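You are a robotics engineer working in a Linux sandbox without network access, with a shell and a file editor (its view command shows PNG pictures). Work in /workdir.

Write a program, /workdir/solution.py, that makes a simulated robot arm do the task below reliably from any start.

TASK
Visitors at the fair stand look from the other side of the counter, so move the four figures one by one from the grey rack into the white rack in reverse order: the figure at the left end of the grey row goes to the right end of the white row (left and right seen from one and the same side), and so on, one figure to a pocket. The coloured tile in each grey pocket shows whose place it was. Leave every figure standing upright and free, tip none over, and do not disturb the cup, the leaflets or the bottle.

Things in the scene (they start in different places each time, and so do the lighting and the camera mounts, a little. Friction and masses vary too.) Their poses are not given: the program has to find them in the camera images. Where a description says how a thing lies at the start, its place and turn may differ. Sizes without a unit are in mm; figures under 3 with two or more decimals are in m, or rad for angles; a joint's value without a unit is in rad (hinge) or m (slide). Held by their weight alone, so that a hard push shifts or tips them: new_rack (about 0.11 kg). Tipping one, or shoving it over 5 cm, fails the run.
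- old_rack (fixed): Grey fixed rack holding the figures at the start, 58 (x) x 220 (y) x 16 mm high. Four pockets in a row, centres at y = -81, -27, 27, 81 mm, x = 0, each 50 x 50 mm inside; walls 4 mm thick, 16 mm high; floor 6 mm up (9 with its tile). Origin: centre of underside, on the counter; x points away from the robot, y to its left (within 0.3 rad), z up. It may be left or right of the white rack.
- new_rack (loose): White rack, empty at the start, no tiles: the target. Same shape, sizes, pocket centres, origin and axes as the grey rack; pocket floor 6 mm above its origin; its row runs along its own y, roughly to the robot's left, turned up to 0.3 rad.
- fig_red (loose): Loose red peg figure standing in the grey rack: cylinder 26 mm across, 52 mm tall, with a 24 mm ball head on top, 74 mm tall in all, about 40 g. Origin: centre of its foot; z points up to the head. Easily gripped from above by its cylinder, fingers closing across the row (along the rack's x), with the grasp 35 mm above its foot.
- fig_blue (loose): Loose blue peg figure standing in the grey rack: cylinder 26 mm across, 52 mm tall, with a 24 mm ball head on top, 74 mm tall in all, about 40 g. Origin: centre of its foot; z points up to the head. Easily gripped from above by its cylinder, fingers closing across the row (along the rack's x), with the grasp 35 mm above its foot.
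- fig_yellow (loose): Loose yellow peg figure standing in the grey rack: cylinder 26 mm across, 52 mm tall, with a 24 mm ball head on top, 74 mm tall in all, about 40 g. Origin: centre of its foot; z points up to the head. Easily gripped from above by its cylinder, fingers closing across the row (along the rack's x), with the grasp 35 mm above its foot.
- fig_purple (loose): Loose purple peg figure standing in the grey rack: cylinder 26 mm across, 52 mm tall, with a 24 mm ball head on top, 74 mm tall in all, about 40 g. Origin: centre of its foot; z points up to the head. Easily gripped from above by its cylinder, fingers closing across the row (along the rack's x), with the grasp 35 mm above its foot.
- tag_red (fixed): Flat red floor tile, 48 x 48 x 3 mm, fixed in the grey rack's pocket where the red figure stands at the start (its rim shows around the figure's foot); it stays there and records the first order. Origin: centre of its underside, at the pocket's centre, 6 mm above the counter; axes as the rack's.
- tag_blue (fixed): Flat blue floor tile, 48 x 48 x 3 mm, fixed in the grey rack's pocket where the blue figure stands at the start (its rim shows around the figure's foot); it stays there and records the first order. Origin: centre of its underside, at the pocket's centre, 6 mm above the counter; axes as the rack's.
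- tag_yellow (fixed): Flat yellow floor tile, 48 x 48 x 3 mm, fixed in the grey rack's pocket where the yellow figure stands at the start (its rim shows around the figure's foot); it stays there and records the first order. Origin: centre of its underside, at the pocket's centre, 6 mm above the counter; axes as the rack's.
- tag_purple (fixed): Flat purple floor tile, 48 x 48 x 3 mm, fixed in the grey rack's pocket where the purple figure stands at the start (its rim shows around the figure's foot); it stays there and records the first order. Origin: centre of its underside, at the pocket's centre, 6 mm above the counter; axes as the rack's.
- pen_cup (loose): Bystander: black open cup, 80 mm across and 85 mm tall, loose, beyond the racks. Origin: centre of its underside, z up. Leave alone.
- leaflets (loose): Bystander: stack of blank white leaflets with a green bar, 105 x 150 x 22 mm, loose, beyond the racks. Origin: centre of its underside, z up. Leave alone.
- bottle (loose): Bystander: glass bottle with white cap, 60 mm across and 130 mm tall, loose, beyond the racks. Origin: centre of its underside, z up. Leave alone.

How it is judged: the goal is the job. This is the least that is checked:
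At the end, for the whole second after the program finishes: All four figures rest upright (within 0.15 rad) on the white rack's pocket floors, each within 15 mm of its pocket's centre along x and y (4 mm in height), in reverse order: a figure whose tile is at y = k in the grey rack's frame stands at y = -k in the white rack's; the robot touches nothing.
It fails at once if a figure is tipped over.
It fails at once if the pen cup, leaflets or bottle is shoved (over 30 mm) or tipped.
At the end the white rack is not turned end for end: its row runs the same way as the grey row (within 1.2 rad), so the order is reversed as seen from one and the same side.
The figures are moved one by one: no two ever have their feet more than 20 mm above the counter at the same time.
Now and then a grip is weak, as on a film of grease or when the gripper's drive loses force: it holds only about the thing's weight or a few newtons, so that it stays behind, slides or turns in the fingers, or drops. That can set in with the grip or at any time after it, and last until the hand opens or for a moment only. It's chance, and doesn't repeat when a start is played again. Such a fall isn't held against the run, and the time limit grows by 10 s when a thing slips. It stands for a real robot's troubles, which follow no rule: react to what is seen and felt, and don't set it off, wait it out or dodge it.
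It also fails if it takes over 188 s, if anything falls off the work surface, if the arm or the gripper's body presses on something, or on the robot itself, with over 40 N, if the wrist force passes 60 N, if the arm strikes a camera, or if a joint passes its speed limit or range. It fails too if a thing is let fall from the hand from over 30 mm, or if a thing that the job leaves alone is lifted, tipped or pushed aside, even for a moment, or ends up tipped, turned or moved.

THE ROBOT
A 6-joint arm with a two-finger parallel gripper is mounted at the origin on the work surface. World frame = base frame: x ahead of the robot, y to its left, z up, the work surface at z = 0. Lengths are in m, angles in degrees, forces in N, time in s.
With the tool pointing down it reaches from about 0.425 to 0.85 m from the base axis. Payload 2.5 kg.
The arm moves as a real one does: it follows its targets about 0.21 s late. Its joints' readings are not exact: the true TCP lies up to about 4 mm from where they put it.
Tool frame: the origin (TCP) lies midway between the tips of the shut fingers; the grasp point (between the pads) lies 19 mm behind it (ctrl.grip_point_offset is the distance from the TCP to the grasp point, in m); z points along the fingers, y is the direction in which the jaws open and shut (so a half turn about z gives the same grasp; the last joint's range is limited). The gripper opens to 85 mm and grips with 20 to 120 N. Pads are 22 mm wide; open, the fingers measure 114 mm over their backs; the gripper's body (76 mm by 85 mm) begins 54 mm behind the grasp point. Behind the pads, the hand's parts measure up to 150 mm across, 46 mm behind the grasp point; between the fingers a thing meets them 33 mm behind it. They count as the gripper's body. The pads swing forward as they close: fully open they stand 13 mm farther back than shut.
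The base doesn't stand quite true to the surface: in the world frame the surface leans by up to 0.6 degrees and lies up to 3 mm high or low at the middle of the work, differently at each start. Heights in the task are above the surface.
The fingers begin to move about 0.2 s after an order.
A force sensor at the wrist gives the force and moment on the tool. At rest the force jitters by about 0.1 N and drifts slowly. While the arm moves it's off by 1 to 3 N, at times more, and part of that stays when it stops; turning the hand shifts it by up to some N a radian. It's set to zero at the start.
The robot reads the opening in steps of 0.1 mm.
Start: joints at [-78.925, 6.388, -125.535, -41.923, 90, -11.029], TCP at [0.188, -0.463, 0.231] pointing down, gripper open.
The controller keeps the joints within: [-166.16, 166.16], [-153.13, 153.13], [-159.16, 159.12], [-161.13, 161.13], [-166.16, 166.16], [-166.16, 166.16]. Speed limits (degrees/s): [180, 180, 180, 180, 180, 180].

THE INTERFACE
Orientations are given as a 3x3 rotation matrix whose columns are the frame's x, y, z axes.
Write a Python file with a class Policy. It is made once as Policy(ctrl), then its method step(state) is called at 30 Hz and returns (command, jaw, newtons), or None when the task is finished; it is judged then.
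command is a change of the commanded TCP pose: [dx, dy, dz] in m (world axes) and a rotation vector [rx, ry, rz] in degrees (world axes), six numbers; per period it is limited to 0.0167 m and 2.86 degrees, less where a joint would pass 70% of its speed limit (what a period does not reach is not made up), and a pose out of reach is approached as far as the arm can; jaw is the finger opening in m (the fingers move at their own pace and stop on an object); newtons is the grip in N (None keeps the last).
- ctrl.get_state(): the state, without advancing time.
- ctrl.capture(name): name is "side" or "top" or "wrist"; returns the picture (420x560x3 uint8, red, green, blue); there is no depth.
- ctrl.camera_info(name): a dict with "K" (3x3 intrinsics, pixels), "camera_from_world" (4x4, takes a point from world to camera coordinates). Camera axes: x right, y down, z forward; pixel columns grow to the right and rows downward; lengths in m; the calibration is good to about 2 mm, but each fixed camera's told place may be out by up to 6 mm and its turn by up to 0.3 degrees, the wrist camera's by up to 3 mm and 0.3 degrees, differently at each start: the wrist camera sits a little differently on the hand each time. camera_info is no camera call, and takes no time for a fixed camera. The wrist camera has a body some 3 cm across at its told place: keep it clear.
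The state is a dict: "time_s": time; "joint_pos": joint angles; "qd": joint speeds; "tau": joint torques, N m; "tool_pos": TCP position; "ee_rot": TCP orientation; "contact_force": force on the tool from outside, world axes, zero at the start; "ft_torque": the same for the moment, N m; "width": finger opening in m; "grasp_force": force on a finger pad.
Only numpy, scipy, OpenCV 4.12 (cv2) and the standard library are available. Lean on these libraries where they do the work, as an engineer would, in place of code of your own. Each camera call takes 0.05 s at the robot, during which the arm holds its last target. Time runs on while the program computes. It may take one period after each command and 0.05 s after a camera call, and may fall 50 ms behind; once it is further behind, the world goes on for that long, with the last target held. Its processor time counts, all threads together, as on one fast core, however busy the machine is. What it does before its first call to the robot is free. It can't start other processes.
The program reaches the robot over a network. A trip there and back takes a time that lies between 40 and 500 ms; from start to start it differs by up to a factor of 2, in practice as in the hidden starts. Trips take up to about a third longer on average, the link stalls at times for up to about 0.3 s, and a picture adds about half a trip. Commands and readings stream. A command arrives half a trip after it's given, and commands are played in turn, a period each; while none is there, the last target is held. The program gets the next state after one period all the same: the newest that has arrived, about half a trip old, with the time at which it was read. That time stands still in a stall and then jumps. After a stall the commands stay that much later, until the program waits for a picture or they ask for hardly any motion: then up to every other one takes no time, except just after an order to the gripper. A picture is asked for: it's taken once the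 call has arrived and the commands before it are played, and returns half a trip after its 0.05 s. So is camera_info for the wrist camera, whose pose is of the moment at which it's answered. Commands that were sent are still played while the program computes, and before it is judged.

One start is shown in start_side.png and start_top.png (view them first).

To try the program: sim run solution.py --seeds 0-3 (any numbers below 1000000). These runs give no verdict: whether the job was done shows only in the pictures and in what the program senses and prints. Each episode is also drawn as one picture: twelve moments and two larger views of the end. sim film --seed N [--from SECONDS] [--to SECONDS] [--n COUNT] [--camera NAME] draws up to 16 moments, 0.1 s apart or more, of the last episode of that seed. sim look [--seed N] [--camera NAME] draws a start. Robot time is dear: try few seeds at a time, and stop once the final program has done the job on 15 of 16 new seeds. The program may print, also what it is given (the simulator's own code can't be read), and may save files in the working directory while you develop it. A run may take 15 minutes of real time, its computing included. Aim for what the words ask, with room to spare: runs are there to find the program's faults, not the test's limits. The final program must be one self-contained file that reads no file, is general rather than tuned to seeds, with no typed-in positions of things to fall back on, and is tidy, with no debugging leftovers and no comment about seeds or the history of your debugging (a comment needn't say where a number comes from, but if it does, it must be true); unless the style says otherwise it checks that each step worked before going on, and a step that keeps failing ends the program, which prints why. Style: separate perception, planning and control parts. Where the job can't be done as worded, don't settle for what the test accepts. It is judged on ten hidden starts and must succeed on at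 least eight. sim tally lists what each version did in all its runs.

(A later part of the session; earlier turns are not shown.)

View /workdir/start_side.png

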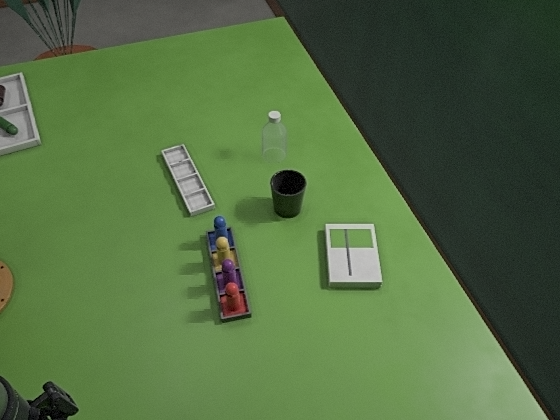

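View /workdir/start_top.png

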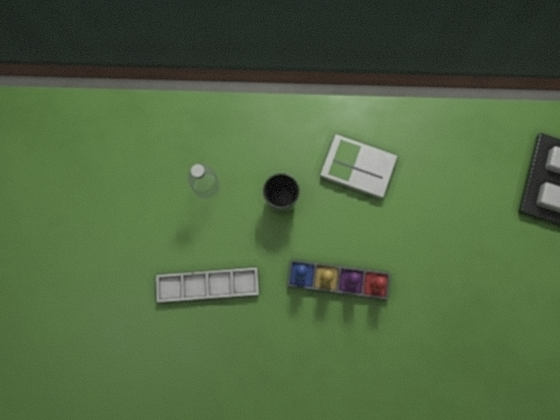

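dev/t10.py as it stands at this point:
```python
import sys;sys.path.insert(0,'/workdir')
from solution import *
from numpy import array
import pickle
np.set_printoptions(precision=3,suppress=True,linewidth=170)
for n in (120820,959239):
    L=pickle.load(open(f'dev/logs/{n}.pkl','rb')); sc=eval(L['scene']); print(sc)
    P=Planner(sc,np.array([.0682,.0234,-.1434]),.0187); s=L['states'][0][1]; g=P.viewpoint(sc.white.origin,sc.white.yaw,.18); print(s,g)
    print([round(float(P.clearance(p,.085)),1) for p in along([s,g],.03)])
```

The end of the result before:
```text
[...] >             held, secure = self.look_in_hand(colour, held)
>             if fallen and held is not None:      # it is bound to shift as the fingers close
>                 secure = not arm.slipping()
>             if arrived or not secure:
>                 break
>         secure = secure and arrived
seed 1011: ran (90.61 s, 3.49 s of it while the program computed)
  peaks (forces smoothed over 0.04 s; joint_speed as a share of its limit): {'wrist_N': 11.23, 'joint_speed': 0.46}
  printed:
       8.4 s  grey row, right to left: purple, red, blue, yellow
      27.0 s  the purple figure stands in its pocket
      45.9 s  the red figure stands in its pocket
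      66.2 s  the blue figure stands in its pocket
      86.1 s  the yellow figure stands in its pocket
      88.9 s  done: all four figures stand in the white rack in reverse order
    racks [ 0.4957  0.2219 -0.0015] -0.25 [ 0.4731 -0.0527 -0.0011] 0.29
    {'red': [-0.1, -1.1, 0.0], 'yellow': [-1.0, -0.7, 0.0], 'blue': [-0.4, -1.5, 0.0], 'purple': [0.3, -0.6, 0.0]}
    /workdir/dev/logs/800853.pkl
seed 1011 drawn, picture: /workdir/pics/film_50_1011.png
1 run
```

```bash
cd /workdir && python3 - <<'EOF'
import pickle,numpy as np
np.set_printoptions(precision=4,suppress=True,linewidth=160)
for n in (566299,800853):
    L=pickle.load(open(f'dev/logs/{n}.pkl','rb')); print(n)
    for s,p,j in L['states'][::3]:
        if 12.3<s['time_s']<17: print(round(s['time_s'],2),np.array(s['tool_pos']),p[:3],round(s['width'],4),round(s['grasp_force'],1),np.array(s['contact_force']).round(1),j)
    for f in L['fits']:
        if 9<f[0]<20: print(f)
EOF
sed -n 465,513p solution.py
```

```text
566299
12.32 [0.475  0.1432 0.0407] [0.4756 0.1435 0.031 ] 0.046 0.0 [-0.3  0.2  0.4] 0.046
12.41 [0.475  0.1432 0.0357] [0.4756 0.1435 0.031 ] 0.046 0.0 [-0.3 -0.3 -0.4] 0.046
12.51 [0.4752 0.1434 0.0327] [0.4756 0.1435 0.031 ] 0.046 0.0 [-0.4 -0.   0. ] 0.046
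12.62 [0.4757 0.1435 0.0318] [0.4756 0.1435 0.031 ] 0.046 0.0 [-0.3 -0.1 -0. ] 0.046
12.69 [0.4758 0.1436 0.0317] [0.4756 0.1435 0.031 ] 0.046 0.0 [ 0.1 -0.2  0.3] 0.0
12.83 [0.4758 0.1436 0.0314] [0.4756 0.1435 0.031 ] 0.046 0.0 [-0.2 -0.3  0.2] 0.0
12.93 [0.4758 0.1436 0.0313] [0.4756 0.1435 0.031 ] 0.046 0.0 [-0.2 -0.3  0.4] 0.0
13.01 [0.4757 0.1436 0.0312] [0.4756 0.1435 0.031 ] 0.046 0.0 [-0.1 -0.2  0.2] 0.0
13.11 [0.4757 0.1436 0.0311] [0.4756 0.1435 0.031 ] 0.0446 0.0 [-0.4 -0.1  0.3] 0.0
13.22 [0.4757 0.1436 0.031 ] [0.4756 0.1435 0.031 ] 0.0277 0.0 [-0.3 -0.2  0.3] 0.0
13.32 [0.4758 0.1436 0.0312] [0.4756 0.1435 0.031 ] 0.0253 24.0 [ 0.  -0.1  0.7] 0.0
13.43 [0.4758 0.1436 0.0312] [0.4756 0.1435 0.031 ] 0.0253 23.9 [-0.2 -0.1  1.1] 0.0
13.52 [0.4758 0.1436 0.0311] [0.4756 0.1435 0.031 ] 0.0257 2.0 [-0.  0.  0.] 0.0
13.62 [0.4758 0.1436 0.0311] [0.4756 0.1435 0.031 ] 0.026 2.0 [-0.2 -0.2 -0.1] 0.0
13.72 [0.4758 0.1436 0.0311] [0.4756 0.1435 0.031 ] 0.026 2.0 [-0.1 -0.2 -0.1] 0.0
13.83 [0.4758 0.1436 0.0311] [0.4756 0.1435 0.031 ] 0.026 0.8 [ 0.  -0.1  0.3] 0.0
13.93 [0.4757 0.1436 0.031 ] [0.4756 0.1435 0.031 ] 0.026 0.8 [ 0.1 -0.2 -0. ] 0.0
14.02 [0.4757 0.1436 0.0309] [0.4756 0.1435 0.031 ] 0.026 0.8 [-0.2 -0.2  0.2] 0.0
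14.13 [0.4757 0.1436 0.0309] [0.4756 0.1435 0.031 ] 0.026 0.8 [ 0.1 -0.1  0.2] 0.0
14.85 [0.4757 0.1436 0.0309] [0.4756 0.1435 0.031 ] 0.026 0.8 [ 0.1 -0.3  0.2] 0.0
14.95 [0.4757 0.1436 0.0309] [0.4756 0.1435 0.031 ] 0.026 0.8 [ 0.  -0.2  0.4] 0.0
15.05 [0.4757 0.1436 0.0309] [0.4756 0.1435 0.0307] 0.026 0.8 [ 0.2 -0.2  0.3] 0.0
15.15 [0.4757 0.1436 0.0309] [0.4756 0.1435 0.0299] 0.026 0.8 [ 0.1 -0.3 -0. ] 0.0
15.22 [0.4757 0.1436 0.0309] [0.4756 0.1435 0.0292] 0.026 0.8 [ 0.3 -0.4  0.4] 0.0
15.36 [0.4757 0.1436 0.0309] [0.4756 0.1435 0.029 ] 0.026 0.8 [ 0.1 -0.   0.1] 0.0
15.43 [0.4757 0.1436 0.0309] [0.4756 0.1435 0.029 ] 0.026 0.8 [ 0.1 -0.3  0.4] 0.0
15.56 [0.4753 0.1436 0.03  ] [0.4756 0.1435 0.029 ] 0.026 0.8 [ 0.1 -0.2  0.2] 0.0
15.63 [0.4754 0.1436 0.0297] [0.4756 0.1435 0.029 ] 0.026 0.9 [ 0.1 -0.1  0.2] 0.0
15.75 [0.4755 0.1436 0.0291] [0.4756 0.1435 0.029 ] 0.026 0.9 [-0.4 -0.4  0.4] 0.046
15.85 [0.4755 0.1436 0.029 ] [0.4756 0.1435 0.029 ] 0.026 0.9 [-0.3 -0.2  0.6] 0.046
15.97 [0.4756 0.1436 0.029 ] [0.4756 0.1435 0.029 ] 0.026 0.9 [-0.1 -0.3  0.5] 0.046
16.02 [0.4756 0.1436 0.029 ] [0.4756 0.1435 0.029 ] 0.026 0.9 [-0.1 -0.4  0.5] 0.046
16.12 [0.4756 0.1436 0.029 ] [0.4756 0.1435 0.029 ] 0.026 0.2 [-0.1 -0.6  0.4] 0.046
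16.24 [0.4757 0.1436 0.029 ] [0.4756 0.1435 0.029 ] 0.0429 0.0 [-0.  -0.4  0.5] 0.046
16.31 [0.4757 0.1436 0.029 ] [0.4756 0.1435 0.0297] 0.046 0.0 [-0.  -0.3  0.5] 0.046
16.42 [0.4757 0.1436 0.029 ] [0.4756 0.1435 0.0357] 0.046 0.0 [ 0.1 -0.2  0.3] 0.046
16.56 [0.4757 0.1436 0.029 ] [0.4756 0.1435 0.047 ] 0.046 0.0 [-0.2 -0.3  0.4] 0.046
16.61 [0.4757 0.1436 0.029 ] [0.4756 0.1435 0.059 ] 0.046 0.0 [-0.  -0.6  0.5] 0.046
16.77 [0.4757 0.1436 0.0294] [0.4756 0.1435 0.071 ] 0.046 0.0 [-0.2 -0.6 -0.2] 0.046
16.83 [0.4761 0.1436 0.0311] [0.4756 0.1435 0.083 ] 0.046 0.0 [ 0.2  0.1 -0.2] 0.046
16.97 [0.4756 0.1436 0.0393] [0.4756 0.1435 0.095 ] 0.046 0.0 [-0.2 -0.2 -0.7] 0.046
(10.35, [3], 'purple', 'find_standing.make_poses', array([0.4756, 0.1435, 0.0077]), array([0., 0., 1.]), np.float64(0.553433505625079))
(14.1667, [4], 'purple', 'find_held.slid', array([0.4767, 0.1433, 0.0092]), array([-0.0001, -0.    ,  1.    ]), np.float64(0.5793315911405367))
(14.1667, [4], 'purple', 'find_held.turned', array([0.4769, 0.1432, 0.0083]), array([0.0022, 0.0088, 1.    ]), np.float64(0.587166960459925))
(17.8833, [5], 'purple', 'find_standing.make_poses', array([0.4764, 0.1434, 0.0077]), array([0., 0., 1.]), np.float64(0.5488919170144222))
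(19.1417, [6], 'purple', 'find_standing.make_poses', array([0.4762, 0.1435, 0.0077]), array([0., 0., 1.]), np.float64(0.5596110027862639))
800853
12.32 [0.475  0.1431 0.0404] [0.4756 0.1436 0.0308] 0.046 0.0 [-0.2  0.7  0.1] 0.046
12.4 [0.475  0.1431 0.0354] [0.4756 0.1436 0.0308] 0.046 0.0 [-0.1  0.  -0.5] 0.046
12.5 [0.4752 0.1433 0.0326] [0.4756 0.1436 0.0308] 0.046 0.0 [-0.2 -0.2 -0.1] 0.046
12.62 [0.4757 0.1435 0.0317] [0.4756 0.1436 0.0308] 0.046 0.0 [-0.4 -0.1  0.1] 0.046
12.68 [0.4758 0.1435 0.0315] [0.4756 0.1436 0.0308] 0.046 0.0 [-0.3 -0.1  0.2] 0.0
12.82 [0.4758 0.1436 0.0312] [0.4756 0.1436 0.0308] 0.046 0.0 [-0.2 -0.2  0.2] 0.0
12.92 [0.4758 0.1436 0.0311] [0.4756 0.1436 0.0308] 0.046 0.0 [-0.2 -0.2  0.3] 0.0
13.01 [0.4757 0.1436 0.031 ] [0.4756 0.1436 0.0308] 0.046 0.0 [-0.1 -0.2  0.3] 0.0
13.09 [0.4757 0.1436 0.0309] [0.4756 0.1436 0.0308] 0.0454 0.0 [-0.3 -0.   0.3] 0.0
13.22 [0.4757 0.1436 0.0309] [0.4756 0.1436 0.0308] 0.0277 0.0 [-0.1 -0.1  0.3] 0.0
13.32 [0.4758 0.1436 0.031 ] [0.4756 0.1436 0.0308] 0.0253 23.9 [ 0.1 -0.1  0.7] 0.0
13.42 [0.4758 0.1436 0.031 ] [0.4756 0.1436 0.0308] 0.0253 23.9 [-0.3 -0.3  1.1] 0.0
13.51 [0.4758 0.1436 0.031 ] [0.4756 0.1436 0.0308] 0.0253 2.0 [ 0.  -0.3  0.8] 0.0
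13.62 [0.4758 0.1436 0.031 ] [0.4756 0.1436 0.0308] 0.0253 2.0 [-0.1 -0.2  0.9] 0.0
13.72 [0.4758 0.1436 0.031 ] [0.4756 0.1436 0.0308] 0.0253 2.0 [-0.2  0.1  1. ] 0.0
13.82 [0.4758 0.1436 0.031 ] [0.4756 0.1436 0.0308] 0.0253 23.9 [-0.2 -0.2  0.9] 0.0
13.93 [0.4758 0.1436 0.031 ] [0.4756 0.1436 0.0308] 0.0253 23.9 [-0.4 -0.3  2.2] 0.0
14.01 [0.4758 0.1436 0.031 ] [0.4756 0.1436 0.0308] 0.0253 23.9 [-0.6 -0.3  2.3] 0.0
14.12 [0.4758 0.1436 0.031 ] [0.4756 0.1436 0.0308] 0.0253 23.9 [-0.5 -0.4  2.6] 0.0
14.85 [0.4759 0.1436 0.031 ] [0.4756 0.1436 0.0314] 0.0253 23.9 [-0.5 -0.5  2.6] 0.0
14.94 [0.4758 0.1436 0.031 ] [0.4756 0.1436 0.0362] 0.0253 23.9 [-0.4 -0.5  2.3] 0.0
15.04 [0.4759 0.1436 0.031 ] [0.4756 0.1436 0.0442] 0.0253 23.9 [-0.4 -0.6  2.6] 0.0
15.14 [0.4759 0.1436 0.031 ] [0.4756 0.1436 0.0522] 0.0253 23.9 [-0.5 -0.4  2.5] 0.0
15.21 [0.4759 0.1436 0.031 ] [0.4756 0.1436 0.0602] 0.0253 23.9 [-0.3 -0.5  2.8] 0.0
15.35 [0.4744 0.1436 0.0317] [0.4756 0.1436 0.0682] 0.0253 23.8 [-0.4 -0.1 -1.2] 0.0
15.43 [0.4748 0.1436 0.0365] [0.4756 0.1436 0.0744] 0.0253 23.8 [-0.3 -0.6 -0.1] 0.0
15.55 [0.4755 0.1436 0.0454] [0.4756 0.1436 0.076 ] 0.0253 23.8 [-0.  -0.5 -0.2] 0.0
15.62 [0.4757 0.1437 0.0513] [0.4756 0.1436 0.076 ] 0.0253 23.8 [-0.6  0.1 -0.1] 0.0
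15.74 [0.4757 0.1437 0.0606] [0.4756 0.1436 0.076 ] 0.0253 23.8 [-1.1 -0.1 -0.4] 0.0
15.84 [0.476  0.1437 0.0681] [0.4756 0.1436 0.076 ] 0.0253 23.8 [-0.3 -0.1  0.3] 0.0
15.96 [0.476  0.1437 0.0734] [0.4756 0.1436 0.076 ] 0.0253 23.8 [ 0.2 -0.6  0.3] 0.0
16.62 [0.4755 0.1437 0.0758] [0.4778 0.143  0.076 ] 0.0253 23.8 [-0.1 -0.  -0.1] 0.0
16.77 [0.4755 0.1437 0.0758] [0.4867 0.1407 0.076 ] 0.0253 23.8 [ 0.1 -0.2 -0.2] 0.0
16.84 [0.4755 0.1437 0.0759] [0.5015 0.137  0.076 ] 0.0253 23.8 [ 0.1 -0.1 -0.3] 0.0
16.98 [0.4755 0.1436 0.0759] [0.517 0.133 0.076] 0.0253 23.8 [-0.  -0.2 -0.2] 0.0
(10.3583, [3], 'purple', 'find_standing.make_poses', array([0.4756, 0.1436, 0.0075]), array([0., 0., 1.]), np.float64(0.538988005486555))
(14.1583, [4], 'purple', 'find_held.slid', array([0.477 , 0.1433, 0.009 ]), array([-0.0007, -0.0001,  1.    ]), np.float64(0.5414580168310359))
(14.1583, [4], 'purple', 'find_held.turned', array([0.4778, 0.1437, 0.007 ]), array([0.0024, 0.0121, 0.9999]), np.float64(0.5657070196419978))
(15.9583, [5], 'purple', 'find_held.slid', array([0.4765, 0.1434, 0.0536]), array([ 0.0008, -0.0003,  1.    ]), np.float64(0.6069381087441426))
(15.9583, [5], 'purple', 'find_held.turned', array([0.477 , 0.1437, 0.052 ]), array([0.0032, 0.0093, 1.    ]), np.float64(0.6217271246204246))
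(18.7917, [6], 'purple', 'find_held.slid', array([0.4497, 0.0249, 0.0545]), array([0.    , 0.0001, 1.    ]), np.float64(0.5997374361246309))
(18.7917, [6], 'purple', 'find_held.turned', array([0.45 , 0.026, 0.052]), array([-0.0013,  0.0045,  1.    ]), np.float64(0.618681651389354))


def find_again(view, colour, figure, scene):
    """A figure that may have shifted or rolled a little since it was seen, or None."""
    if figure.upright:
        return find_standing([view], colour, figure.foot, scene, 0.012)
    rolling = unit(np.cross(figure.axis, UP))

    def make_poses(p):
        feet = figure.foot + np.outer(p[0], rolling) + np.outer(p[1], figure.axis)
        return feet, np.tile(figure.axis, (len(feet), 1))

    found, score = fit_figure([view], colour, scene, make_poses, [(-0.025, 0.025), (-0.012, 0.012)], population=60)
    rolled = (found.foot - figure.foot) @ rolling
    return Figure(figure.foot + rolled * rolling, figure.axis) if score > MIN_FIGURE_SCORE else None


def find_held(view, colour, tool, expected, scene, by_body):
    """The pose in the tool frame of a figure between the pads, or None.

    A plain slide along its own axis is tried first; a turn in the fingers is
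    believed only if it explains the picture clearly better. While the opening
    says that the pads are on the body, only poses that keep it there are tried;
    otherwise it may hang by its head and swing sideways as well.
    """
    head = expected.at(HEAD_HEIGHT) * [1, 0, 1]
    lean = np.arctan2(expected.axis[0], -expected.axis[2])

    def poses(shift, turn, swing):
        axes = unit(np.column_stack([np.sin(lean + turn), np.tan(swing), -np.cos(lean + turn)]))
        return transform(tool, head + shift - HEAD_HEIGHT * axes), axes @ tool[:3, :3].T

    def slid(p):
        return poses(np.outer(p[0], [0, 1, 0]) - np.outer(p[1], expected.axis), 0 * p[0], 0 * p[0])

    def turned(p):
        return poses(p[:3].T, p[3], 0 * p[3] if by_body else p[4])

    sideways, slide = (-0.006, 0.006), (-0.015, 0.028 if by_body else 0.04)
    figure, score = fit_figure([view], colour, scene, slid, [sideways, slide], population=40)
    if expected.axis[0] > HEAD_HIDDEN / 2 or not by_body:
        bounds = [(-0.03, 0.03), sideways, slide, (-0.9, 0.9)] + ([] if by_body else [(-0.6, 0.6)])
        free, free_score = fit_figure([view], colour, scene, turned, bounds, population=25)
        body = np.array([free.moved(np.linalg.inv(tool)).at(h) for h in np.linspace(0, BODY_HEIGHT, 27)])
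        on_pads = ((np.abs(body[:, 0]) < 0.013) & (body[:, 2] < 0.002)).any()
        if free_score > max(score + 0.07, 0.54) and (on_pads or not by_body):
            figure, score = free, free_score
    return figure.moved(np.linalg.inv(tool)) if score > MIN_FIGURE_SCORE else None
```

```bash
cd /workdir && cp solution.py dev/v19.py && awk 'length>120' solution.py; sim run solution.py --seeds 2000-2007
```

```text
seed 2000: ran (149.42 s, 5.41 s of it while the program computed)
  peaks (forces smoothed over 0.04 s; joint_speed as a share of its limit): {'wrist_N': 18.12, 'joint_speed': 0.3}
  printed:
       7.5 s  grey row, right to left: yellow, purple, red, blue
      22.4 s  the yellow figure stands in its pocket
      38.3 s  the purple figure stands in its pocket
      52.9 s  something is in the way of the red figure; standing it aside
      78.0 s  the red figure stands in its pocket
      85.1 s  the blue figure is slipping; setting it down
      98.1 s  the blue figure is slipping; setting it down
     119.5 s  something is in the way of the blue figure; standing it aside
     145.2 s  the blue figure stands in its pocket
     147.8 s  done: all four figures stand in the white rack in reverse order
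seed 2001: ran (82.57 s, 3.02 s of it while the program computed)
  peaks (forces smoothed over 0.04 s; joint_speed as a share of its limit): {'wrist_N': 14.94, 'joint_speed': 0.28}
  printed:
       7.3 s  grey row, right to left: red, yellow, blue, purple
      23.8 s  the red figure stands in its pocket
      41.9 s  the yellow figure stands in its pocket
      59.9 s  the blue figure stands in its pocket
      78.3 s  the purple figure stands in its pocket
      80.9 s  done: all four figures stand in the white rack in reverse order
seed 2002: ran (78.58 s, 3.17 s of it while the program computed)
  peaks (forces smoothed over 0.04 s; joint_speed as a share of its limit): {'wrist_N': 13.76, 'joint_speed': 0.32}
  printed:
       7.2 s  grey row, right to left: red, yellow, purple, blue
      22.7 s  the red figure stands in its pocket
      38.9 s  the yellow figure stands in its pocket
      56.1 s  the purple figure stands in its pocket
      74.6 s  the blue figure stands in its pocket
      77.0 s  done: all four figures stand in the white rack in reverse order
seed 2003: ran (82.56 s, 3.05 s of it while the program computed)
  peaks (forces smoothed over 0.04 s; joint_speed as a share of its limit): {'wrist_N': 15.03, 'joint_speed': 0.33}
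  printed:
       7.7 s  grey row, right to left: yellow, blue, purple, red
      24.3 s  the yellow figure stands in its pocket
      41.4 s  the blue figure stands in its pocket
      59.5 s  the purple figure stands in its pocket
      78.4 s  the red figure stands in its pocket
      81.0 s  done: all four figures stand in the white rack in reverse order
seed 2004: ran (78.77 s, 2.98 s of it while the program computed)
  peaks (forces smoothed over 0.04 s; joint_speed as a share of its limit): {'wrist_N': 14.62, 'joint_speed': 0.27}
  printed:
       7.6 s  grey row, right to left: yellow, purple, blue, red
      23.0 s  the yellow figure stands in its pocket
      39.1 s  the purple figure stands in its pocket
      56.3 s  the blue figure stands in its pocket
      74.6 s  the red figure stands in its pocket
      77.2 s  done: all four figures stand in the white rack in reverse order
seed 2005: ran (101.6 s, 2.65 s of it while the program computed)
  peaks (forces smoothed over 0.04 s; joint_speed as a share of its limit): {'wrist_N': 19.87, 'joint_speed': 0.52}
  printed:
       9.6 s  grey row, right to left: blue, purple, red, yellow
      28.8 s  the blue figure stands in its pocket
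      48.9 s  the purple figure stands in its pocket
      67.8 s  the red figure stands in its pocket
      74.5 s  the yellow figure is slipping; setting it down
      97.2 s  the yellow figure stands in its pocket
     100.0 s  done: all four figures stand in the white rack in reverse order
seed 2006: ran (84.03 s, 3.0 s of it while the program computed)
  peaks (forces smoothed over 0.04 s; joint_speed as a share of its limit): {'wrist_N': 12.91, 'joint_speed': 0.24}
  printed:
       8.6 s  grey row, right to left: yellow, red, blue, purple
      27.4 s  the yellow figure stands in its pocket
      45.9 s  the red figure stands in its pocket
      63.5 s  the blue figure stands in its pocket
      79.7 s  the purple figure stands in its pocket
      82.4 s  done: all four figures stand in the white rack in reverse order
seed 2007: ran (87.49 s, 2.88 s of it while the program computed)
  peaks (forces smoothed over 0.04 s; joint_speed as a share of its limit): {'wrist_N': 10.21, 'joint_speed': 0.3}
  printed:
       8.0 s  grey row, right to left: purple, red, blue, yellow
      24.7 s  the purple figure stands in its pocket
      43.0 s  the red figure stands in its pocket
      62.8 s  the blue figure stands in its pocket
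      83.5 s  the yellow figure stands in its pocket
      85.9 s  done: all four figures stand in the white rack in reverse order
seed 2000 drawn, picture: /workdir/pics/film_58_2000.png
seed 2001 drawn, picture: /workdir/pics/film_58_2001.png
seed 2002 drawn, picture: /workdir/pics/film_58_2002.png
seed 2003 drawn, picture: /workdir/pics/film_58_2003.png
seed 2004 drawn, picture: /workdir/pics/film_58_2004.png
seed 2005 drawn, picture: /workdir/pics/film_58_2005.png
seed 2006 drawn, picture: /workdir/pics/film_58_2006.png
seed 2007 drawn, picture: /workdir/pics/film_58_2007.png
8 run
```

View /workdir/pics/film_58_2000.png

```bash
cd /workdir && sim film --seed 2000 --from 49 --to 56 --n 12 --camera wrist; sim film --help 2>&1 | head -20
```

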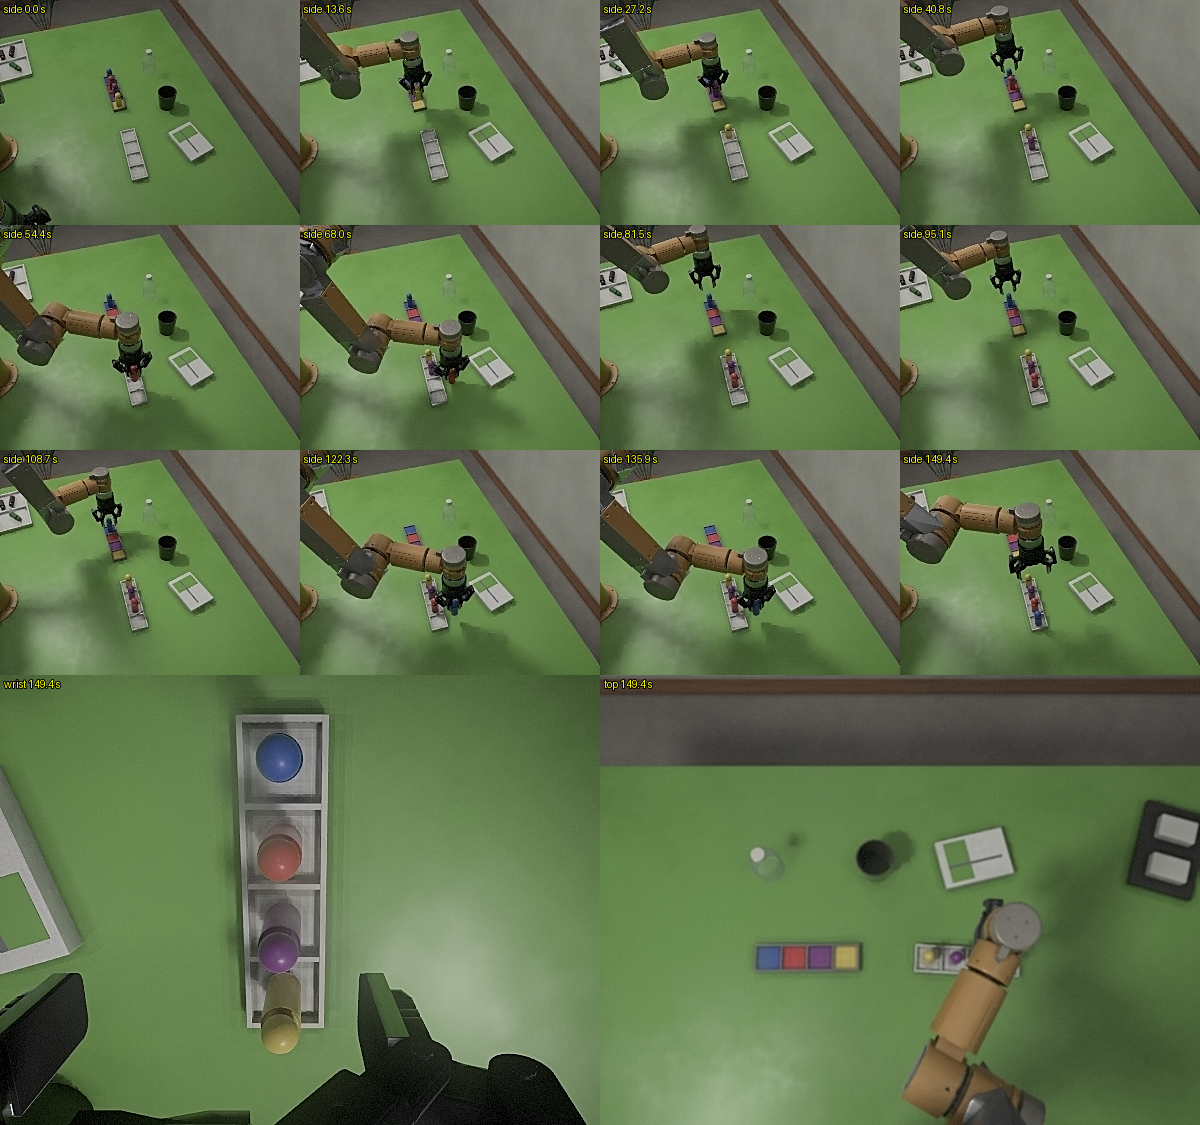

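```text
picture: /workdir/pics/part_4_2000.png
usage: sim film [-h] [--seed SEED] [--from START] [--to STOP] [--n N]
                [--camera CAMERA]

options:
  -h, --help       show this help message and exit
  --seed SEED
  --from START
  --to STOP
  --n N
  --camera CAMERA
```

View /workdir/pics/part_4_2000.png

```bash
cd /workdir && cat solution.py dev/logtail.py > dev/logged.py && sim run dev/logged.py --seeds 2000
```

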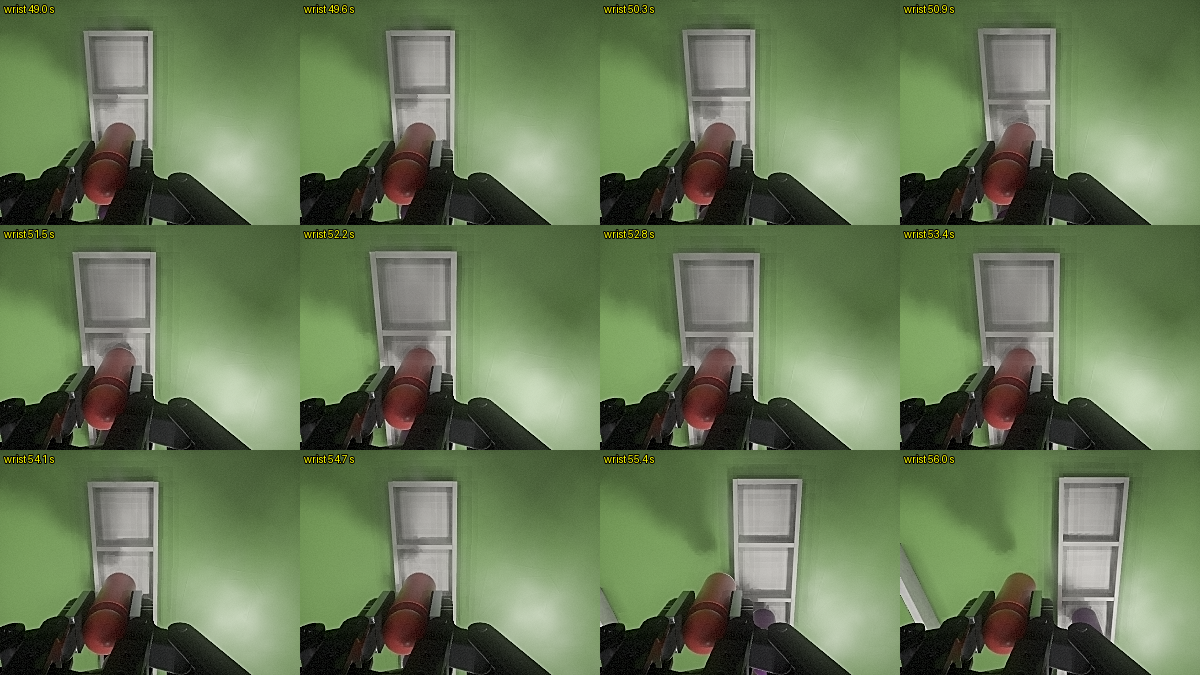

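```text
seed 2000: ran (186.13 s, 6.41 s of it while the program computed)
  peaks (forces smoothed over 0.04 s; joint_speed as a share of its limit): {'wrist_N': 14.08, 'joint_speed': 0.3}
  printed:
       7.5 s  grey row, right to left: yellow, purple, red, blue
      22.4 s  the yellow figure stands in its pocket
      36.2 s  something is in the way of the purple figure; standing it aside
      52.5 s  the purple figure is slipping; setting it down
      74.0 s  the purple figure stands in its pocket
      80.6 s  the red figure is slipping; setting it down
      93.4 s  the red figure has slid down; standing it where it is
     110.5 s  something is in the way of the red figure; standing it aside
     135.3 s  the red figure stands in its pocket
     142.4 s  the blue figure is slipping; setting it down
     155.3 s  the blue figure is slipping; setting it down
     173.3 s  the blue figure is slipping; setting it down
     183.4 s  the blue figure stands in its pocket
     184.3 s  done: all four figures stand in the white rack in reverse order
    racks [0.513  0.1643 0.005 ] 0.01 [ 0.5066 -0.1685  0.002 ] -0.05
    {'red': [0.9, -1.3, 0.0], 'yellow': [1.8, 1.9, 0.0], 'blue': [0.3, 0.0, 0.0], 'purple': [0.2, -0.5, 0.0]}
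    /workdir/dev/logs/703777.pkl
seed 2000 drawn, picture: /workdir/pics/film_59_2000.png
1 run
```

```bash
cd /workdir && python3 - <<'EOF'
import pickle,numpy as np
np.set_printoptions(precision=4,suppress=True,linewidth=160)
L=pickle.load(open('dev/logs/703777.pkl','rb'))
for f in L['fits']: print(round(f[0],1),f[1],f[2],f[3],f[4],f[5].round(2),round(f[6],2))
def seg(a,b,k=3):
    print()
    for s,p,j in L['states'][::k]:
        if a<s['time_s']<b: print(round(s['time_s'],2),np.array(s['tool_pos']),p[2].round(4),round(s['width'],4),round(s['grasp_force'],1),np.array(s['contact_force']).round(1),j)
seg(32,36.5); seg(77.5,82)
print(L['scene'])
EOF
sed -n 100,135p solution.py; sed -n 288,330p solution.py; sed -n 426,438p solution.py
```

```text
7.1 [2] red find_standing.make_poses [0.5112 0.1938 0.014 ] [0. 0. 1.] 0.49
7.1 [2] yellow find_standing.make_poses [0.5145 0.0851 0.014 ] [0. 0. 1.] 0.5
7.1 [2] blue find_standing.make_poses [0.5141 0.245  0.014 ] [0. 0. 1.] 0.5
7.1 [2] purple find_standing.make_poses [0.5162 0.1441 0.014 ] [0. 0. 1.] 0.48
9.2 [3] yellow find_standing.make_poses [0.5151 0.0833 0.014 ] [0. 0. 1.] 0.57
13.2 [4] yellow find_held.slid [0.5153 0.0834 0.0566] [ 0. -0.  1.] 0.55
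13.2 [4] yellow find_held.turned [0.5166 0.0847 0.0524] [0.   0.02 1.  ] 0.59
16.5 [5] yellow find_held.slid [ 0.5108 -0.0874  0.0554] [ 0. -0.  1.] 0.56
16.5 [5] yellow find_held.turned [ 0.5121 -0.0863  0.0516] [0.   0.02 1.  ] 0.59
22.0 [6] yellow find_standing.make_poses [ 0.5132 -0.0862  0.0077] [0. 0. 1.] 0.65
24.2 [7] purple find_standing.make_poses [0.5161 0.144  0.014 ] [0. 0. 1.] 0.52
28.3 [8] purple find_held.slid [0.5167 0.1439 0.056 ] [ 0. -0.  1.] 0.48
28.3 [8] purple find_held.turned [0.5179 0.146  0.0512] [0.   0.02 1.  ] 0.52
32.4 [9] purple find_held.slid [ 0.5078 -0.1413  0.0541] [ 0. -0.  1.] 0.52
32.4 [9] purple find_held.turned [ 0.5088 -0.1398  0.0506] [0. 0. 1.] 0.56
35.8 [10] purple find_held.slid [ 0.5102 -0.1423  0.0115] [-0.01  0.    1.  ] 0.49
35.8 [10] purple find_held.turned [ 0.5109 -0.1411  0.009 ] [-0.01  0.01  1.  ] 0.53
44.1 [11] purple find_standing.make_poses [ 0.5711 -0.1412  0.0019] [0. 0. 1.] 0.61
46.6 [12] yellow find_standing.make_poses [ 0.5128 -0.0861  0.008 ] [0. 0. 1.] 0.63
48.4 [13] purple find_standing.make_poses [ 0.571  -0.1412  0.0023] [0. 0. 1.] 0.61
52.1 [14] purple find_held.slid [ 0.5724 -0.1411  0.0059] [-0. -0.  1.] 0.53
52.1 [14] purple find_held.turned [ 0.5725 -0.1412  0.0049] [-0.    0.01  1.  ] 0.53
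57.4 [15] purple find_standing.make_poses [ 0.5708 -0.1412  0.0023] [0. 0. 1.] 0.6
59.8 [16] yellow find_standing.make_poses [ 0.5128 -0.0863  0.0081] [0. 0. 1.] 0.63
61.6 [17] purple find_standing.make_poses [ 0.5709 -0.1412  0.0023] [0. 0. 1.] 0.61
65.7 [18] purple find_held.slid [ 0.572  -0.141   0.0563] [ 0. -0.  1.] 0.52
65.7 [18] purple find_held.turned [ 0.572  -0.1412  0.0563] [0. 0. 1.] 0.52
67.4 [19] purple find_held.slid [ 0.5084 -0.1416  0.0568] [-0. -0.  1.] 0.55
67.4 [19] purple find_held.turned [ 0.5086 -0.1417  0.0559] [0.   0.01 1.  ] 0.55
73.7 [20] purple find_standing.make_poses [ 0.5087 -0.1418  0.0081] [0. 0. 1.] 0.66
76.3 [21] red find_standing.make_poses [0.5109 0.1942 0.014 ] [0. 0. 1.] 0.56
80.2 [22] red find_held.slid [0.5116 0.1942 0.0561] [0. 0. 1.] 0.5
80.2 [22] red find_held.turned [0.5127 0.1965 0.0506] [0.   0.02 1.  ] 0.57
88.1 [23] red find_standing.make_poses [0.5109 0.1938 0.014 ] [0. 0. 1.] 0.56
89.3 [24] red find_standing.make_poses [0.5107 0.1941 0.014 ] [0. 0. 1.] 0.53
93.0 [25] red find_held.slid [0.5115 0.1942 0.0117] [-0. -0.  1.] 0.49
93.0 [25] red find_held.turned [0.5125 0.1961 0.0061] [-0.    0.02  1.  ] 0.53
97.2 [26] red find_standing.make_poses [0.5112 0.1943 0.014 ] [0. 0. 1.] 0.55
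98.3 [27] red find_standing.make_poses [0.5111 0.1943 0.014 ] [0. 0. 1.] 0.53
102.2 [28] red find_held.slid [0.5119 0.1943 0.0559] [0. 0. 1.] 0.5
102.2 [28] red find_held.turned [0.5128 0.1963 0.051 ] [0.   0.02 1.  ] 0.57
106.8 [29] red find_held.slid [ 0.5046 -0.1955  0.0534] [ 0. -0.  1.] 0.52
106.8 [29] red find_held.turned [ 0.5062 -0.1932  0.048 ] [0.   0.01 1.  ] 0.58
110.2 [30] red find_held.slid [ 0.507  -0.1968  0.0121] [-0.01  0.    1.  ] 0.49
110.2 [30] red find_held.turned [ 0.5082 -0.1949  0.0076] [-0.01  0.01  1.  ] 0.54
118.3 [31] red find_standing.make_poses [ 0.5686 -0.1959  0.0019] [0. 0. 1.] 0.67
120.7 [32] yellow find_standing.make_poses [ 0.5129 -0.0862  0.0081] [0. 0. 1.] 0.62
120.7 [32] purple find_standing.make_poses [ 0.5083 -0.1421  0.0081] [0. 0. 1.] 0.61
122.6 [33] red find_standing.make_poses [ 0.5685 -0.1958  0.0019] [0. 0. 1.] 0.67
126.6 [34] red find_held.slid [ 0.5694 -0.1957  0.0564] [ 0. -0.  1.] 0.58
126.6 [34] red find_held.turned [ 0.5697 -0.1959  0.0554] [0.   0.01 1.  ] 0.59
128.4 [35] red find_held.slid [ 0.5054 -0.1955  0.0569] [-0.  0.  1.] 0.6
128.4 [35] red find_held.turned [ 0.5056 -0.1958  0.0562] [0.   0.01 1.  ] 0.61
134.9 [36] red find_standing.make_poses [ 0.5066 -0.1962  0.0081] [0. 0. 1.] 0.71
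138.1 [37] blue find_standing.make_poses [0.5137 0.2464 0.014 ] [0. 0. 1.] 0.51
142.1 [38] blue find_held.slid [0.5146 0.2464 0.0559] [0. 0. 1.] 0.47
142.1 [38] blue find_held.turned [0.5161 0.25   0.0459] [0.   0.03 1.  ] 0.55
149.7 [39] blue find_standing.make_poses [0.5136 0.2471 0.014 ] [0. 0. 1.] 0.52
151.0 [40] blue find_standing.make_poses [0.5134 0.2471 0.014 ] [0. 0. 1.] 0.51
154.9 [41] blue find_held.slid [0.5139 0.2471 0.0556] [0. 0. 1.] 0.47
154.9 [41] blue find_held.turned [0.5157 0.2507 0.0462] [0.   0.03 1.  ] 0.55
162.4 [42] blue find_standing.make_poses [0.5131 0.2472 0.014 ] [0. 0. 1.] 0.53
163.7 [43] blue find_standing.make_poses [0.5133 0.2477 0.014 ] [0. 0. 1.] 0.54
167.7 [44] blue find_held.slid [0.5141 0.2477 0.0559] [0. 0. 1.] 0.48
167.7 [44] blue find_held.turned [0.5153 0.2501 0.0498] [0.   0.02 1.  ] 0.55
173.0 [45] blue find_held.slid [ 0.5022 -0.2495  0.0524] [ 0. -0.  1.] 0.49
173.0 [45] blue find_held.turned [ 0.5031 -0.2471  0.0478] [0.   0.01 1.  ] 0.57
180.5 [46] blue find_standing.make_poses [ 0.504  -0.2486  0.0081] [0. 0. 1.] 0.68
183.0 [47] red find_standing.make_poses [ 0.506  -0.1969  0.0081] [0. 0. 1.] 0.67
183.0 [47] yellow find_standing.make_poses [ 0.5128 -0.0862  0.0081] [0. 0. 1.] 0.62
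183.0 [47] blue find_standing.make_poses [ 0.5026 -0.2494  0.0081] [0. 0. 1.] 0.65
183.0 [47] purple find_standing.make_poses [ 0.5082 -0.142   0.0081] [0. 0. 1.] 0.61
184.0 [48] red find_standing.make_poses [ 0.506  -0.1969  0.008 ] [0. 0. 1.] 0.66
184.0 [48] yellow find_standing.make_poses [ 0.5129 -0.0859  0.008 ] [0. 0. 1.] 0.62
184.0 [48] blue find_standing.make_poses [ 0.5026 -0.2494  0.008 ] [0. 0. 1.] 0.66
184.0 [48] purple find_standing.make_poses [ 0.5082 -0.1421  0.008 ] [0. 0. 1.] 0.61

32.11 [ 0.4909 -0.1413  0.0795] 0.0792 0.0251 24.1 [ 0.6  0.  -0.4] 0.0
32.23 [ 0.5011 -0.142   0.0794] 0.0792 0.0251 24.1 [ 0.6 -0.8  0. ] 0.0
32.33 [ 0.5042 -0.1417  0.0791] 0.0792 0.0251 24.1 [ 0.5 -0.5 -0.3] 0.0
32.43 [ 0.5058 -0.1415  0.0791] 0.0792 0.0251 24.1 [ 0.9  0.1 -0.6] 0.0
33.08 [ 0.5073 -0.1413  0.0792] 0.0776 0.0251 24.1 [ 0.6 -0.6 -0.6] 0.0
33.17 [ 0.5074 -0.1413  0.0792] 0.0712 0.0251 24.1 [ 0.5 -0.3 -0.8] 0.0
33.26 [ 0.5074 -0.1413  0.0792] 0.0634 0.0251 24.1 [ 0.4 -0.5 -0.7] 0.0
33.37 [ 0.5072 -0.1413  0.0787] 0.0593 0.0251 24.1 [ 0.7 -0.3  0. ] 0.0
33.46 [ 0.5072 -0.1412  0.0763] 0.059 0.0251 24.1 [ 0.6 -0.2 -0.7] 0.0
33.58 [ 0.5073 -0.1413  0.07  ] 0.059 0.0251 24.1 [ 0.1 -0.6 -0.4] 0.0
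33.65 [ 0.5069 -0.1412  0.0651] 0.059 0.0251 24.1 [ 0.1 -0.3 -0.7] 0.0
33.77 [ 0.5068 -0.1411  0.0607] 0.0573 0.0251 24.1 [ 0.3 -0.4 -0.7] 0.0
33.88 [ 0.5072 -0.1413  0.0597] 0.0548 0.0251 24.1 [ 0.3 -0.2 -0.4] 0.0
33.97 [ 0.5074 -0.1414  0.0595] 0.0523 0.0251 24.1 [ 0.1 -0.4 -0.1] 0.0
34.07 [ 0.5076 -0.1415  0.059 ] 0.0498 0.0251 24.1 [ 0.4 -0.1  0. ] 0.0
34.17 [ 0.5076 -0.1414  0.0571] 0.0473 0.0251 24.1 [ 0.2 -0.2  0.1] 0.0
34.27 [ 0.5074 -0.1414  0.055 ] 0.0452 0.0251 24.1 [ 0.3 -0.5 -0.1] 0.0
34.37 [ 0.5074 -0.1414  0.0525] 0.045 0.0251 24.1 [ 0.7 -0.4 -0.3] 0.0
34.47 [ 0.5074 -0.1414  0.0501] 0.045 0.0251 24.1 [ 0.1 -0.3 -0.5] 0.0
34.57 [ 0.5073 -0.1413  0.0477] 0.045 0.0251 24.1 [ 0.6 -0.2 -0.7] 0.0
34.67 [ 0.5073 -0.1413  0.046 ] 0.0447 0.0251 24.1 [ 0.4 -0.5 -0.9] 0.0
34.76 [ 0.5073 -0.1413  0.0455] 0.0425 0.0251 24.1 [ 0.4 -0.3 -0.4] 0.0
34.86 [ 0.5074 -0.1414  0.0453] 0.04 0.0251 24.1 [ 0.4 -0.2 -0.1] 0.0
34.98 [ 0.5075 -0.1414  0.0451] 0.0375 0.0251 24.1 [ 0.7  0.  -0.6] 0.0
35.07 [ 0.5076 -0.1414  0.0443] 0.0352 0.0251 24.1 [ 0.6 -0.  -0.3] 0.0
35.16 [ 0.5075 -0.1414  0.0426] 0.035 0.0251 24.1 [ 0.6 -0.4 -0.2] 0.0
35.27 [ 0.5074 -0.1414  0.0399] 0.035 0.0251 24.1 [ 0.4 -0.5 -0.4] 0.0
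35.27 [ 0.5074 -0.1414  0.0399] 0.035 0.0251 24.1 [ 0.4 -0.5 -0.4] 0.0
35.43 [ 0.5077 -0.1415  0.037 ] 0.035 0.0251 24.5 [ 0.4 -0.3  3.4] 0.0
35.58 [ 0.5087 -0.142   0.037 ] 0.035 0.0251 25.1 [-1.9  0.6  9.8] 0.0
35.67 [ 0.5089 -0.1421  0.037 ] 0.0352 0.0251 25.2 [-2.   0.6 10.5] 0.0
35.77 [ 0.509  -0.1421  0.0369] 0.0367 0.0251 25.2 [-2.3  0.9 11.2] 0.0
36.41 [ 0.5092 -0.1422  0.037 ] 0.0375 0.0251 24.9 [-1.6  0.6  7.2] 0.0

77.51 [0.5111 0.1943 0.0946] 0.0599 0.046 0.0 [ 0.4 -0.1  0.6] 0.046
77.62 [0.5111 0.1943 0.0859] 0.0519 0.046 0.0 [ 0.4 -0.1  0.5] 0.046
77.7 [0.5111 0.1943 0.08  ] 0.0439 0.046 0.0 [ 0.4 -0.8  0.7] 0.046
77.82 [0.511  0.1943 0.0708] 0.0383 0.046 0.0 [ 0.6 -0.7  0.9] 0.046
77.92 [0.5104 0.1942 0.0618] 0.0373 0.046 0.0 [0.8 0.1 0.2] 0.046
77.98 [0.5103 0.1942 0.0571] 0.0373 0.046 0.0 [ 0.  -0.1 -0. ] 0.046
78.12 [0.5106 0.1942 0.0464] 0.0373 0.046 0.0 [ 0.4 -0.7  0.2] 0.046
78.18 [0.5105 0.1942 0.0428] 0.0373 0.046 0.0 [ 0.6 -0.4 -0.3] 0.046
78.32 [0.5107 0.1942 0.039 ] 0.0373 0.046 0.0 [ 0.3 -0.4  0.1] 0.046
78.42 [0.5111 0.1943 0.0383] 0.0373 0.046 0.0 [ 0.4 -0.7  0.2] 0.046
78.52 [0.5111 0.1943 0.038 ] 0.0373 0.046 0.0 [ 0.6 -0.6  0.2] 0.0
78.62 [0.5111 0.1943 0.0378] 0.0373 0.046 0.0 [ 0.4 -0.8  0.1] 0.0
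78.72 [0.5111 0.1943 0.0376] 0.0373 0.046 0.0 [ 0.4 -0.5  0. ] 0.0
78.82 [0.511  0.1943 0.0375] 0.0373 0.046 0.0 [ 0.4 -0.7 -0.2] 0.0
78.91 [0.511  0.1943 0.0374] 0.0373 0.0352 0.0 [ 0.5 -0.5  0. ] 0.0
79.0 [0.5112 0.1943 0.0376] 0.0373 0.025 24.9 [ 0.6 -0.7 -0.4] 0.0
79.12 [0.5112 0.1943 0.0376] 0.0373 0.025 25.0 [ 0.1 -0.4  0.8] 0.0
79.22 [0.5111 0.1943 0.0376] 0.0379 0.025 25.0 [ 0.2 -0.4  0.6] 0.0
79.31 [0.5112 0.1943 0.0376] 0.0427 0.025 25.0 [ 0.6 -0.4  0.5] 0.0
79.41 [0.5112 0.1943 0.0376] 0.0507 0.025 25.0 [ 0.3 -0.3  0.8] 0.0
79.49 [0.5111 0.1943 0.0376] 0.0587 0.025 25.0 [ 0.6 -0.4  0.4] 0.0
79.6 [0.5109 0.1942 0.0376] 0.0667 0.025 24.9 [ 0.6 -0.4 -1.3] 0.0
79.72 [0.5107 0.1942 0.0428] 0.0747 0.025 24.9 [ 0.2 -0.6 -0.4] 0.0
79.83 [0.5111 0.1943 0.0502] 0.081 0.025 24.9 [ 0.2  0.2 -0.5] 0.0
79.91 [0.5112 0.1943 0.0567] 0.0826 0.025 24.9 [ 0.1  0.  -0.5] 0.0
80.03 [0.5112 0.1943 0.0659] 0.0826 0.025 24.9 [ 0.2 -0.6 -0.3] 0.0
80.1 [0.5113 0.1944 0.0717] 0.0826 0.025 24.9 [ 1.1  0.1 -0.2] 0.0
80.22 [0.5114 0.1944 0.0787] 0.0826 0.025 24.9 [0.6 0.5 0.1] 0.0
80.84 [0.5108 0.1942 0.0824] 0.0824 0.025 24.9 [ 0.8 -0.3 -0.3] 0.0
80.94 [0.5108 0.1942 0.0824] 0.082 0.025 24.9 [ 0.7 -0.6 -0.2] 0.0
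81.04 [0.5108 0.1942 0.0825] 0.082 0.025 24.9 [ 0.9 -0.5 -0.3] 0.0
81.13 [0.5106 0.1947 0.0824] 0.082 0.025 24.9 [ 0.7 -0.3 -0.5] 0.0
81.22 [0.5102 0.1947 0.0822] 0.082 0.025 24.9 [ 0.5 -0.7 -0.9] 0.0
81.32 [0.5107 0.1942 0.0827] 0.082 0.025 24.9 [ 0.5 -0.4 -0.9] 0.0
81.41 [0.5109 0.1939 0.0829] 0.082 0.025 24.9 [ 0.4 -0.3 -0.7] 0.0
81.53 [0.5108 0.1937 0.0825] 0.0804 0.025 24.9 [ 0.1 -0.5 -0.6] 0.0
81.63 [0.5108 0.1936 0.0823] 0.0753 0.025 24.9 [ 0.5 -0.4 -0.4] 0.0
81.72 [0.5107 0.1936 0.0821] 0.0734 0.025 24.9 [ 0.3 -0.3 -0.1] 0.0
81.83 [0.511  0.1937 0.0817] 0.0734 0.025 24.9 [ 0.3 -0.3  0.1] 0.0
81.94 [0.5109 0.1936 0.0793] 0.0731 0.025 24.9 [ 0.5 -0.6 -0.4] 0.0
81.94 [0.5109 0.1936 0.0793] 0.0709 0.025 24.9 [ 0.5 -0.6 -0.4] 0.0
Scene(grey=Slab(origin=array([0.513 , 0.1643, 0.005 ]), yaw=np.float64(0.0054484639534745785), size=array([0.058, 0.22 , 0.016]), floor=0.009), white=Slab(origin=array([ 0.5066, -0.1685,  0.002 ]), yaw=np.float64(-0.05325565956218374), size=array([0.058, 0.22 , 0.016]), floor=0.006), leaflets=Slab(origin=array([ 0.7289, -0.19  ,  0.0033]), yaw=np.float64(0.29999999999999993), size=array([0.105, 0.15 , 0.022]), floor=0.0), cup=array([0.7109, 0.024 , 0.0033]), bottle=array([0.7069, 0.254 , 0.0033]), homes={'red': np.int64(2), 'yellow': np.int64(0), 'blue': np.int64(3), 'purple': np.int64(1)}, figures={'red': Figure(foot=array([ 0.506 , -0.1969,  0.008 ]), axis=array([0., 0., 1.])), 'yellow': Figure(foot=array([ 0.5129, -0.0859,  0.008 ]), axis=array([0., 0., 1.])), 'blue': Figure(foot=array([ 0.5026, -0.2494,  0.008 ]), axis=array([0., 0., 1.])), 'purple': Figure(foot=array([ 0.5082, -0.1421,  0.008 ]), axis=array([0., 0., 1.]))})
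        return self.tilt < 0.1


@dataclass
class Scene:
    """What is known about the things on the counter."""
    grey: Slab
    white: Slab
    leaflets: Slab
    cup: np.ndarray
    bottle: np.ndarray
    homes: dict = field(default_factory=dict)      # colour -> grey pocket
    figures: dict = field(default_factory=dict)    # colour -> Figure

    def counter_height(self, points):
        """Height of the counter, which may lean from one rack to the other."""
        a, b = self.grey.origin, self.white.origin
        span = (b - a)[:2]
        return a[2] + (b[2] - a[2]) * ((points[..., :2] - a[:2]) @ span) / (span @ span)

    def support_height(self, points):
        """Height at which a figure would stand at these places."""
        height = self.counter_height(points)
        for rack in (self.grey, self.white):
            height = np.where(rack.covers(points), rack.origin[2] + rack.floor, height)
        return height

    def target(self, colour):
        """Where a figure belongs: the white pocket that mirrors its grey one."""
        return self.white.pocket(len(POCKET_Y) - 1 - self.homes[colour])

    def is_home(self, colour):
        figure = self.figures[colour]
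        offset = (figure.foot - self.target(colour)) @ self.white.axes
        return figure.upright and np.abs(offset[:2]).max() < 0.011



def fit_rack(view, rack):
    """Refine a rack's pose from its outline against the counter, seen from above it."""
    half_x, half_y, top = RACK_SIZE[0] / 2, RACK_SIZE[1] / 2, RACK_SIZE[2]
    outline, normals = [], []
    for side in (-1, 1):
        for y in np.linspace(-0.95, 0.95, 30) * half_y:
            outline.append([side * half_x, y, top])
            normals.append([side, 0, 0])
        for x in np.linspace(-0.92, 0.92, 24) * half_x:
            outline.append([x, side * half_y, top])
            normals.append([0, side, 0])
    outline, normals = np.array(outline), np.array(normals, float)
    greenness = np.maximum(view.green, 0)
    coloured = sum(view.mask(colour) for colour in HUE_BANDS_DEG) * (view.saturation > 0.3)
    coloured = cv2.dilate(coloured, np.ones((5, 5)))    # heads that stick out over the outline

    for reach in (0.024, 0.008, 0.004):
        steps = np.arange(-reach, reach, 0.0002)
        scans = rack.to_world(outline[:, None] + normals[:, None] * steps[:, None])
        rise = np.gradient(cv2.GaussianBlur(view.sample(greenness, scans), (0, 1), 3), axis=1)
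        edges = scans[np.arange(len(scans)), rise.argmax(axis=1)]
        behind = edges - 0.0015 * normals @ rack.axes.T
        seen = (rise.max(axis=1) > 0.4) & (view.sample(coloured, behind[None])[0] < 0.5)
        rays = edges - view.centre

        def misfit(p):
            """p holds the origin, the yaw, and how far blur pushes all edges outward."""
            hits = view.centre + rays * ((p[2] + top - view.centre[2]) / rays[:, 2:])
            local = Slab(p[:3], p[3], RACK_SIZE).to_local(hits)
            return ((local - outline) * normals).sum(axis=1) - p[4]

        fit = least_squares(lambda p: misfit(p)[seen], [*rack.origin, rack.yaw, 0],
                            loss="cauchy", f_scale=reach / 6, x_scale=[1, 1, 1, 10, 1])
        rack = Slab(fit.x[:3], fit.x[3], RACK_SIZE, rack.floor)

    agrees = seen & (np.abs(misfit(fit.x)) < 0.001)
    per_side = [agrees[(normals == normal).all(axis=1)].sum() for normal in np.unique(normals, axis=0)]
    return rack if min(per_side) >= 3 and agrees.mean() > 0.5 and abs(fit.x[4]) < 0.0015 else None


def read_order(view, rack):


def find_standing(views, colour, near, scene, reach):
    """A figure standing upright within reach of a point, or None."""
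    def make_poses(p):
        feet = near + np.column_stack([p[0], p[1], 0 * p[0]])
        feet[:, 2] = scene.support_height(feet)
        return feet, np.tile(UP, (len(feet), 1))

    figure, score = fit_figure(views, colour, scene, make_poses, [(-reach, reach)] * 2, population=60)
    return figure if score > MIN_FIGURE_SCORE else None
```

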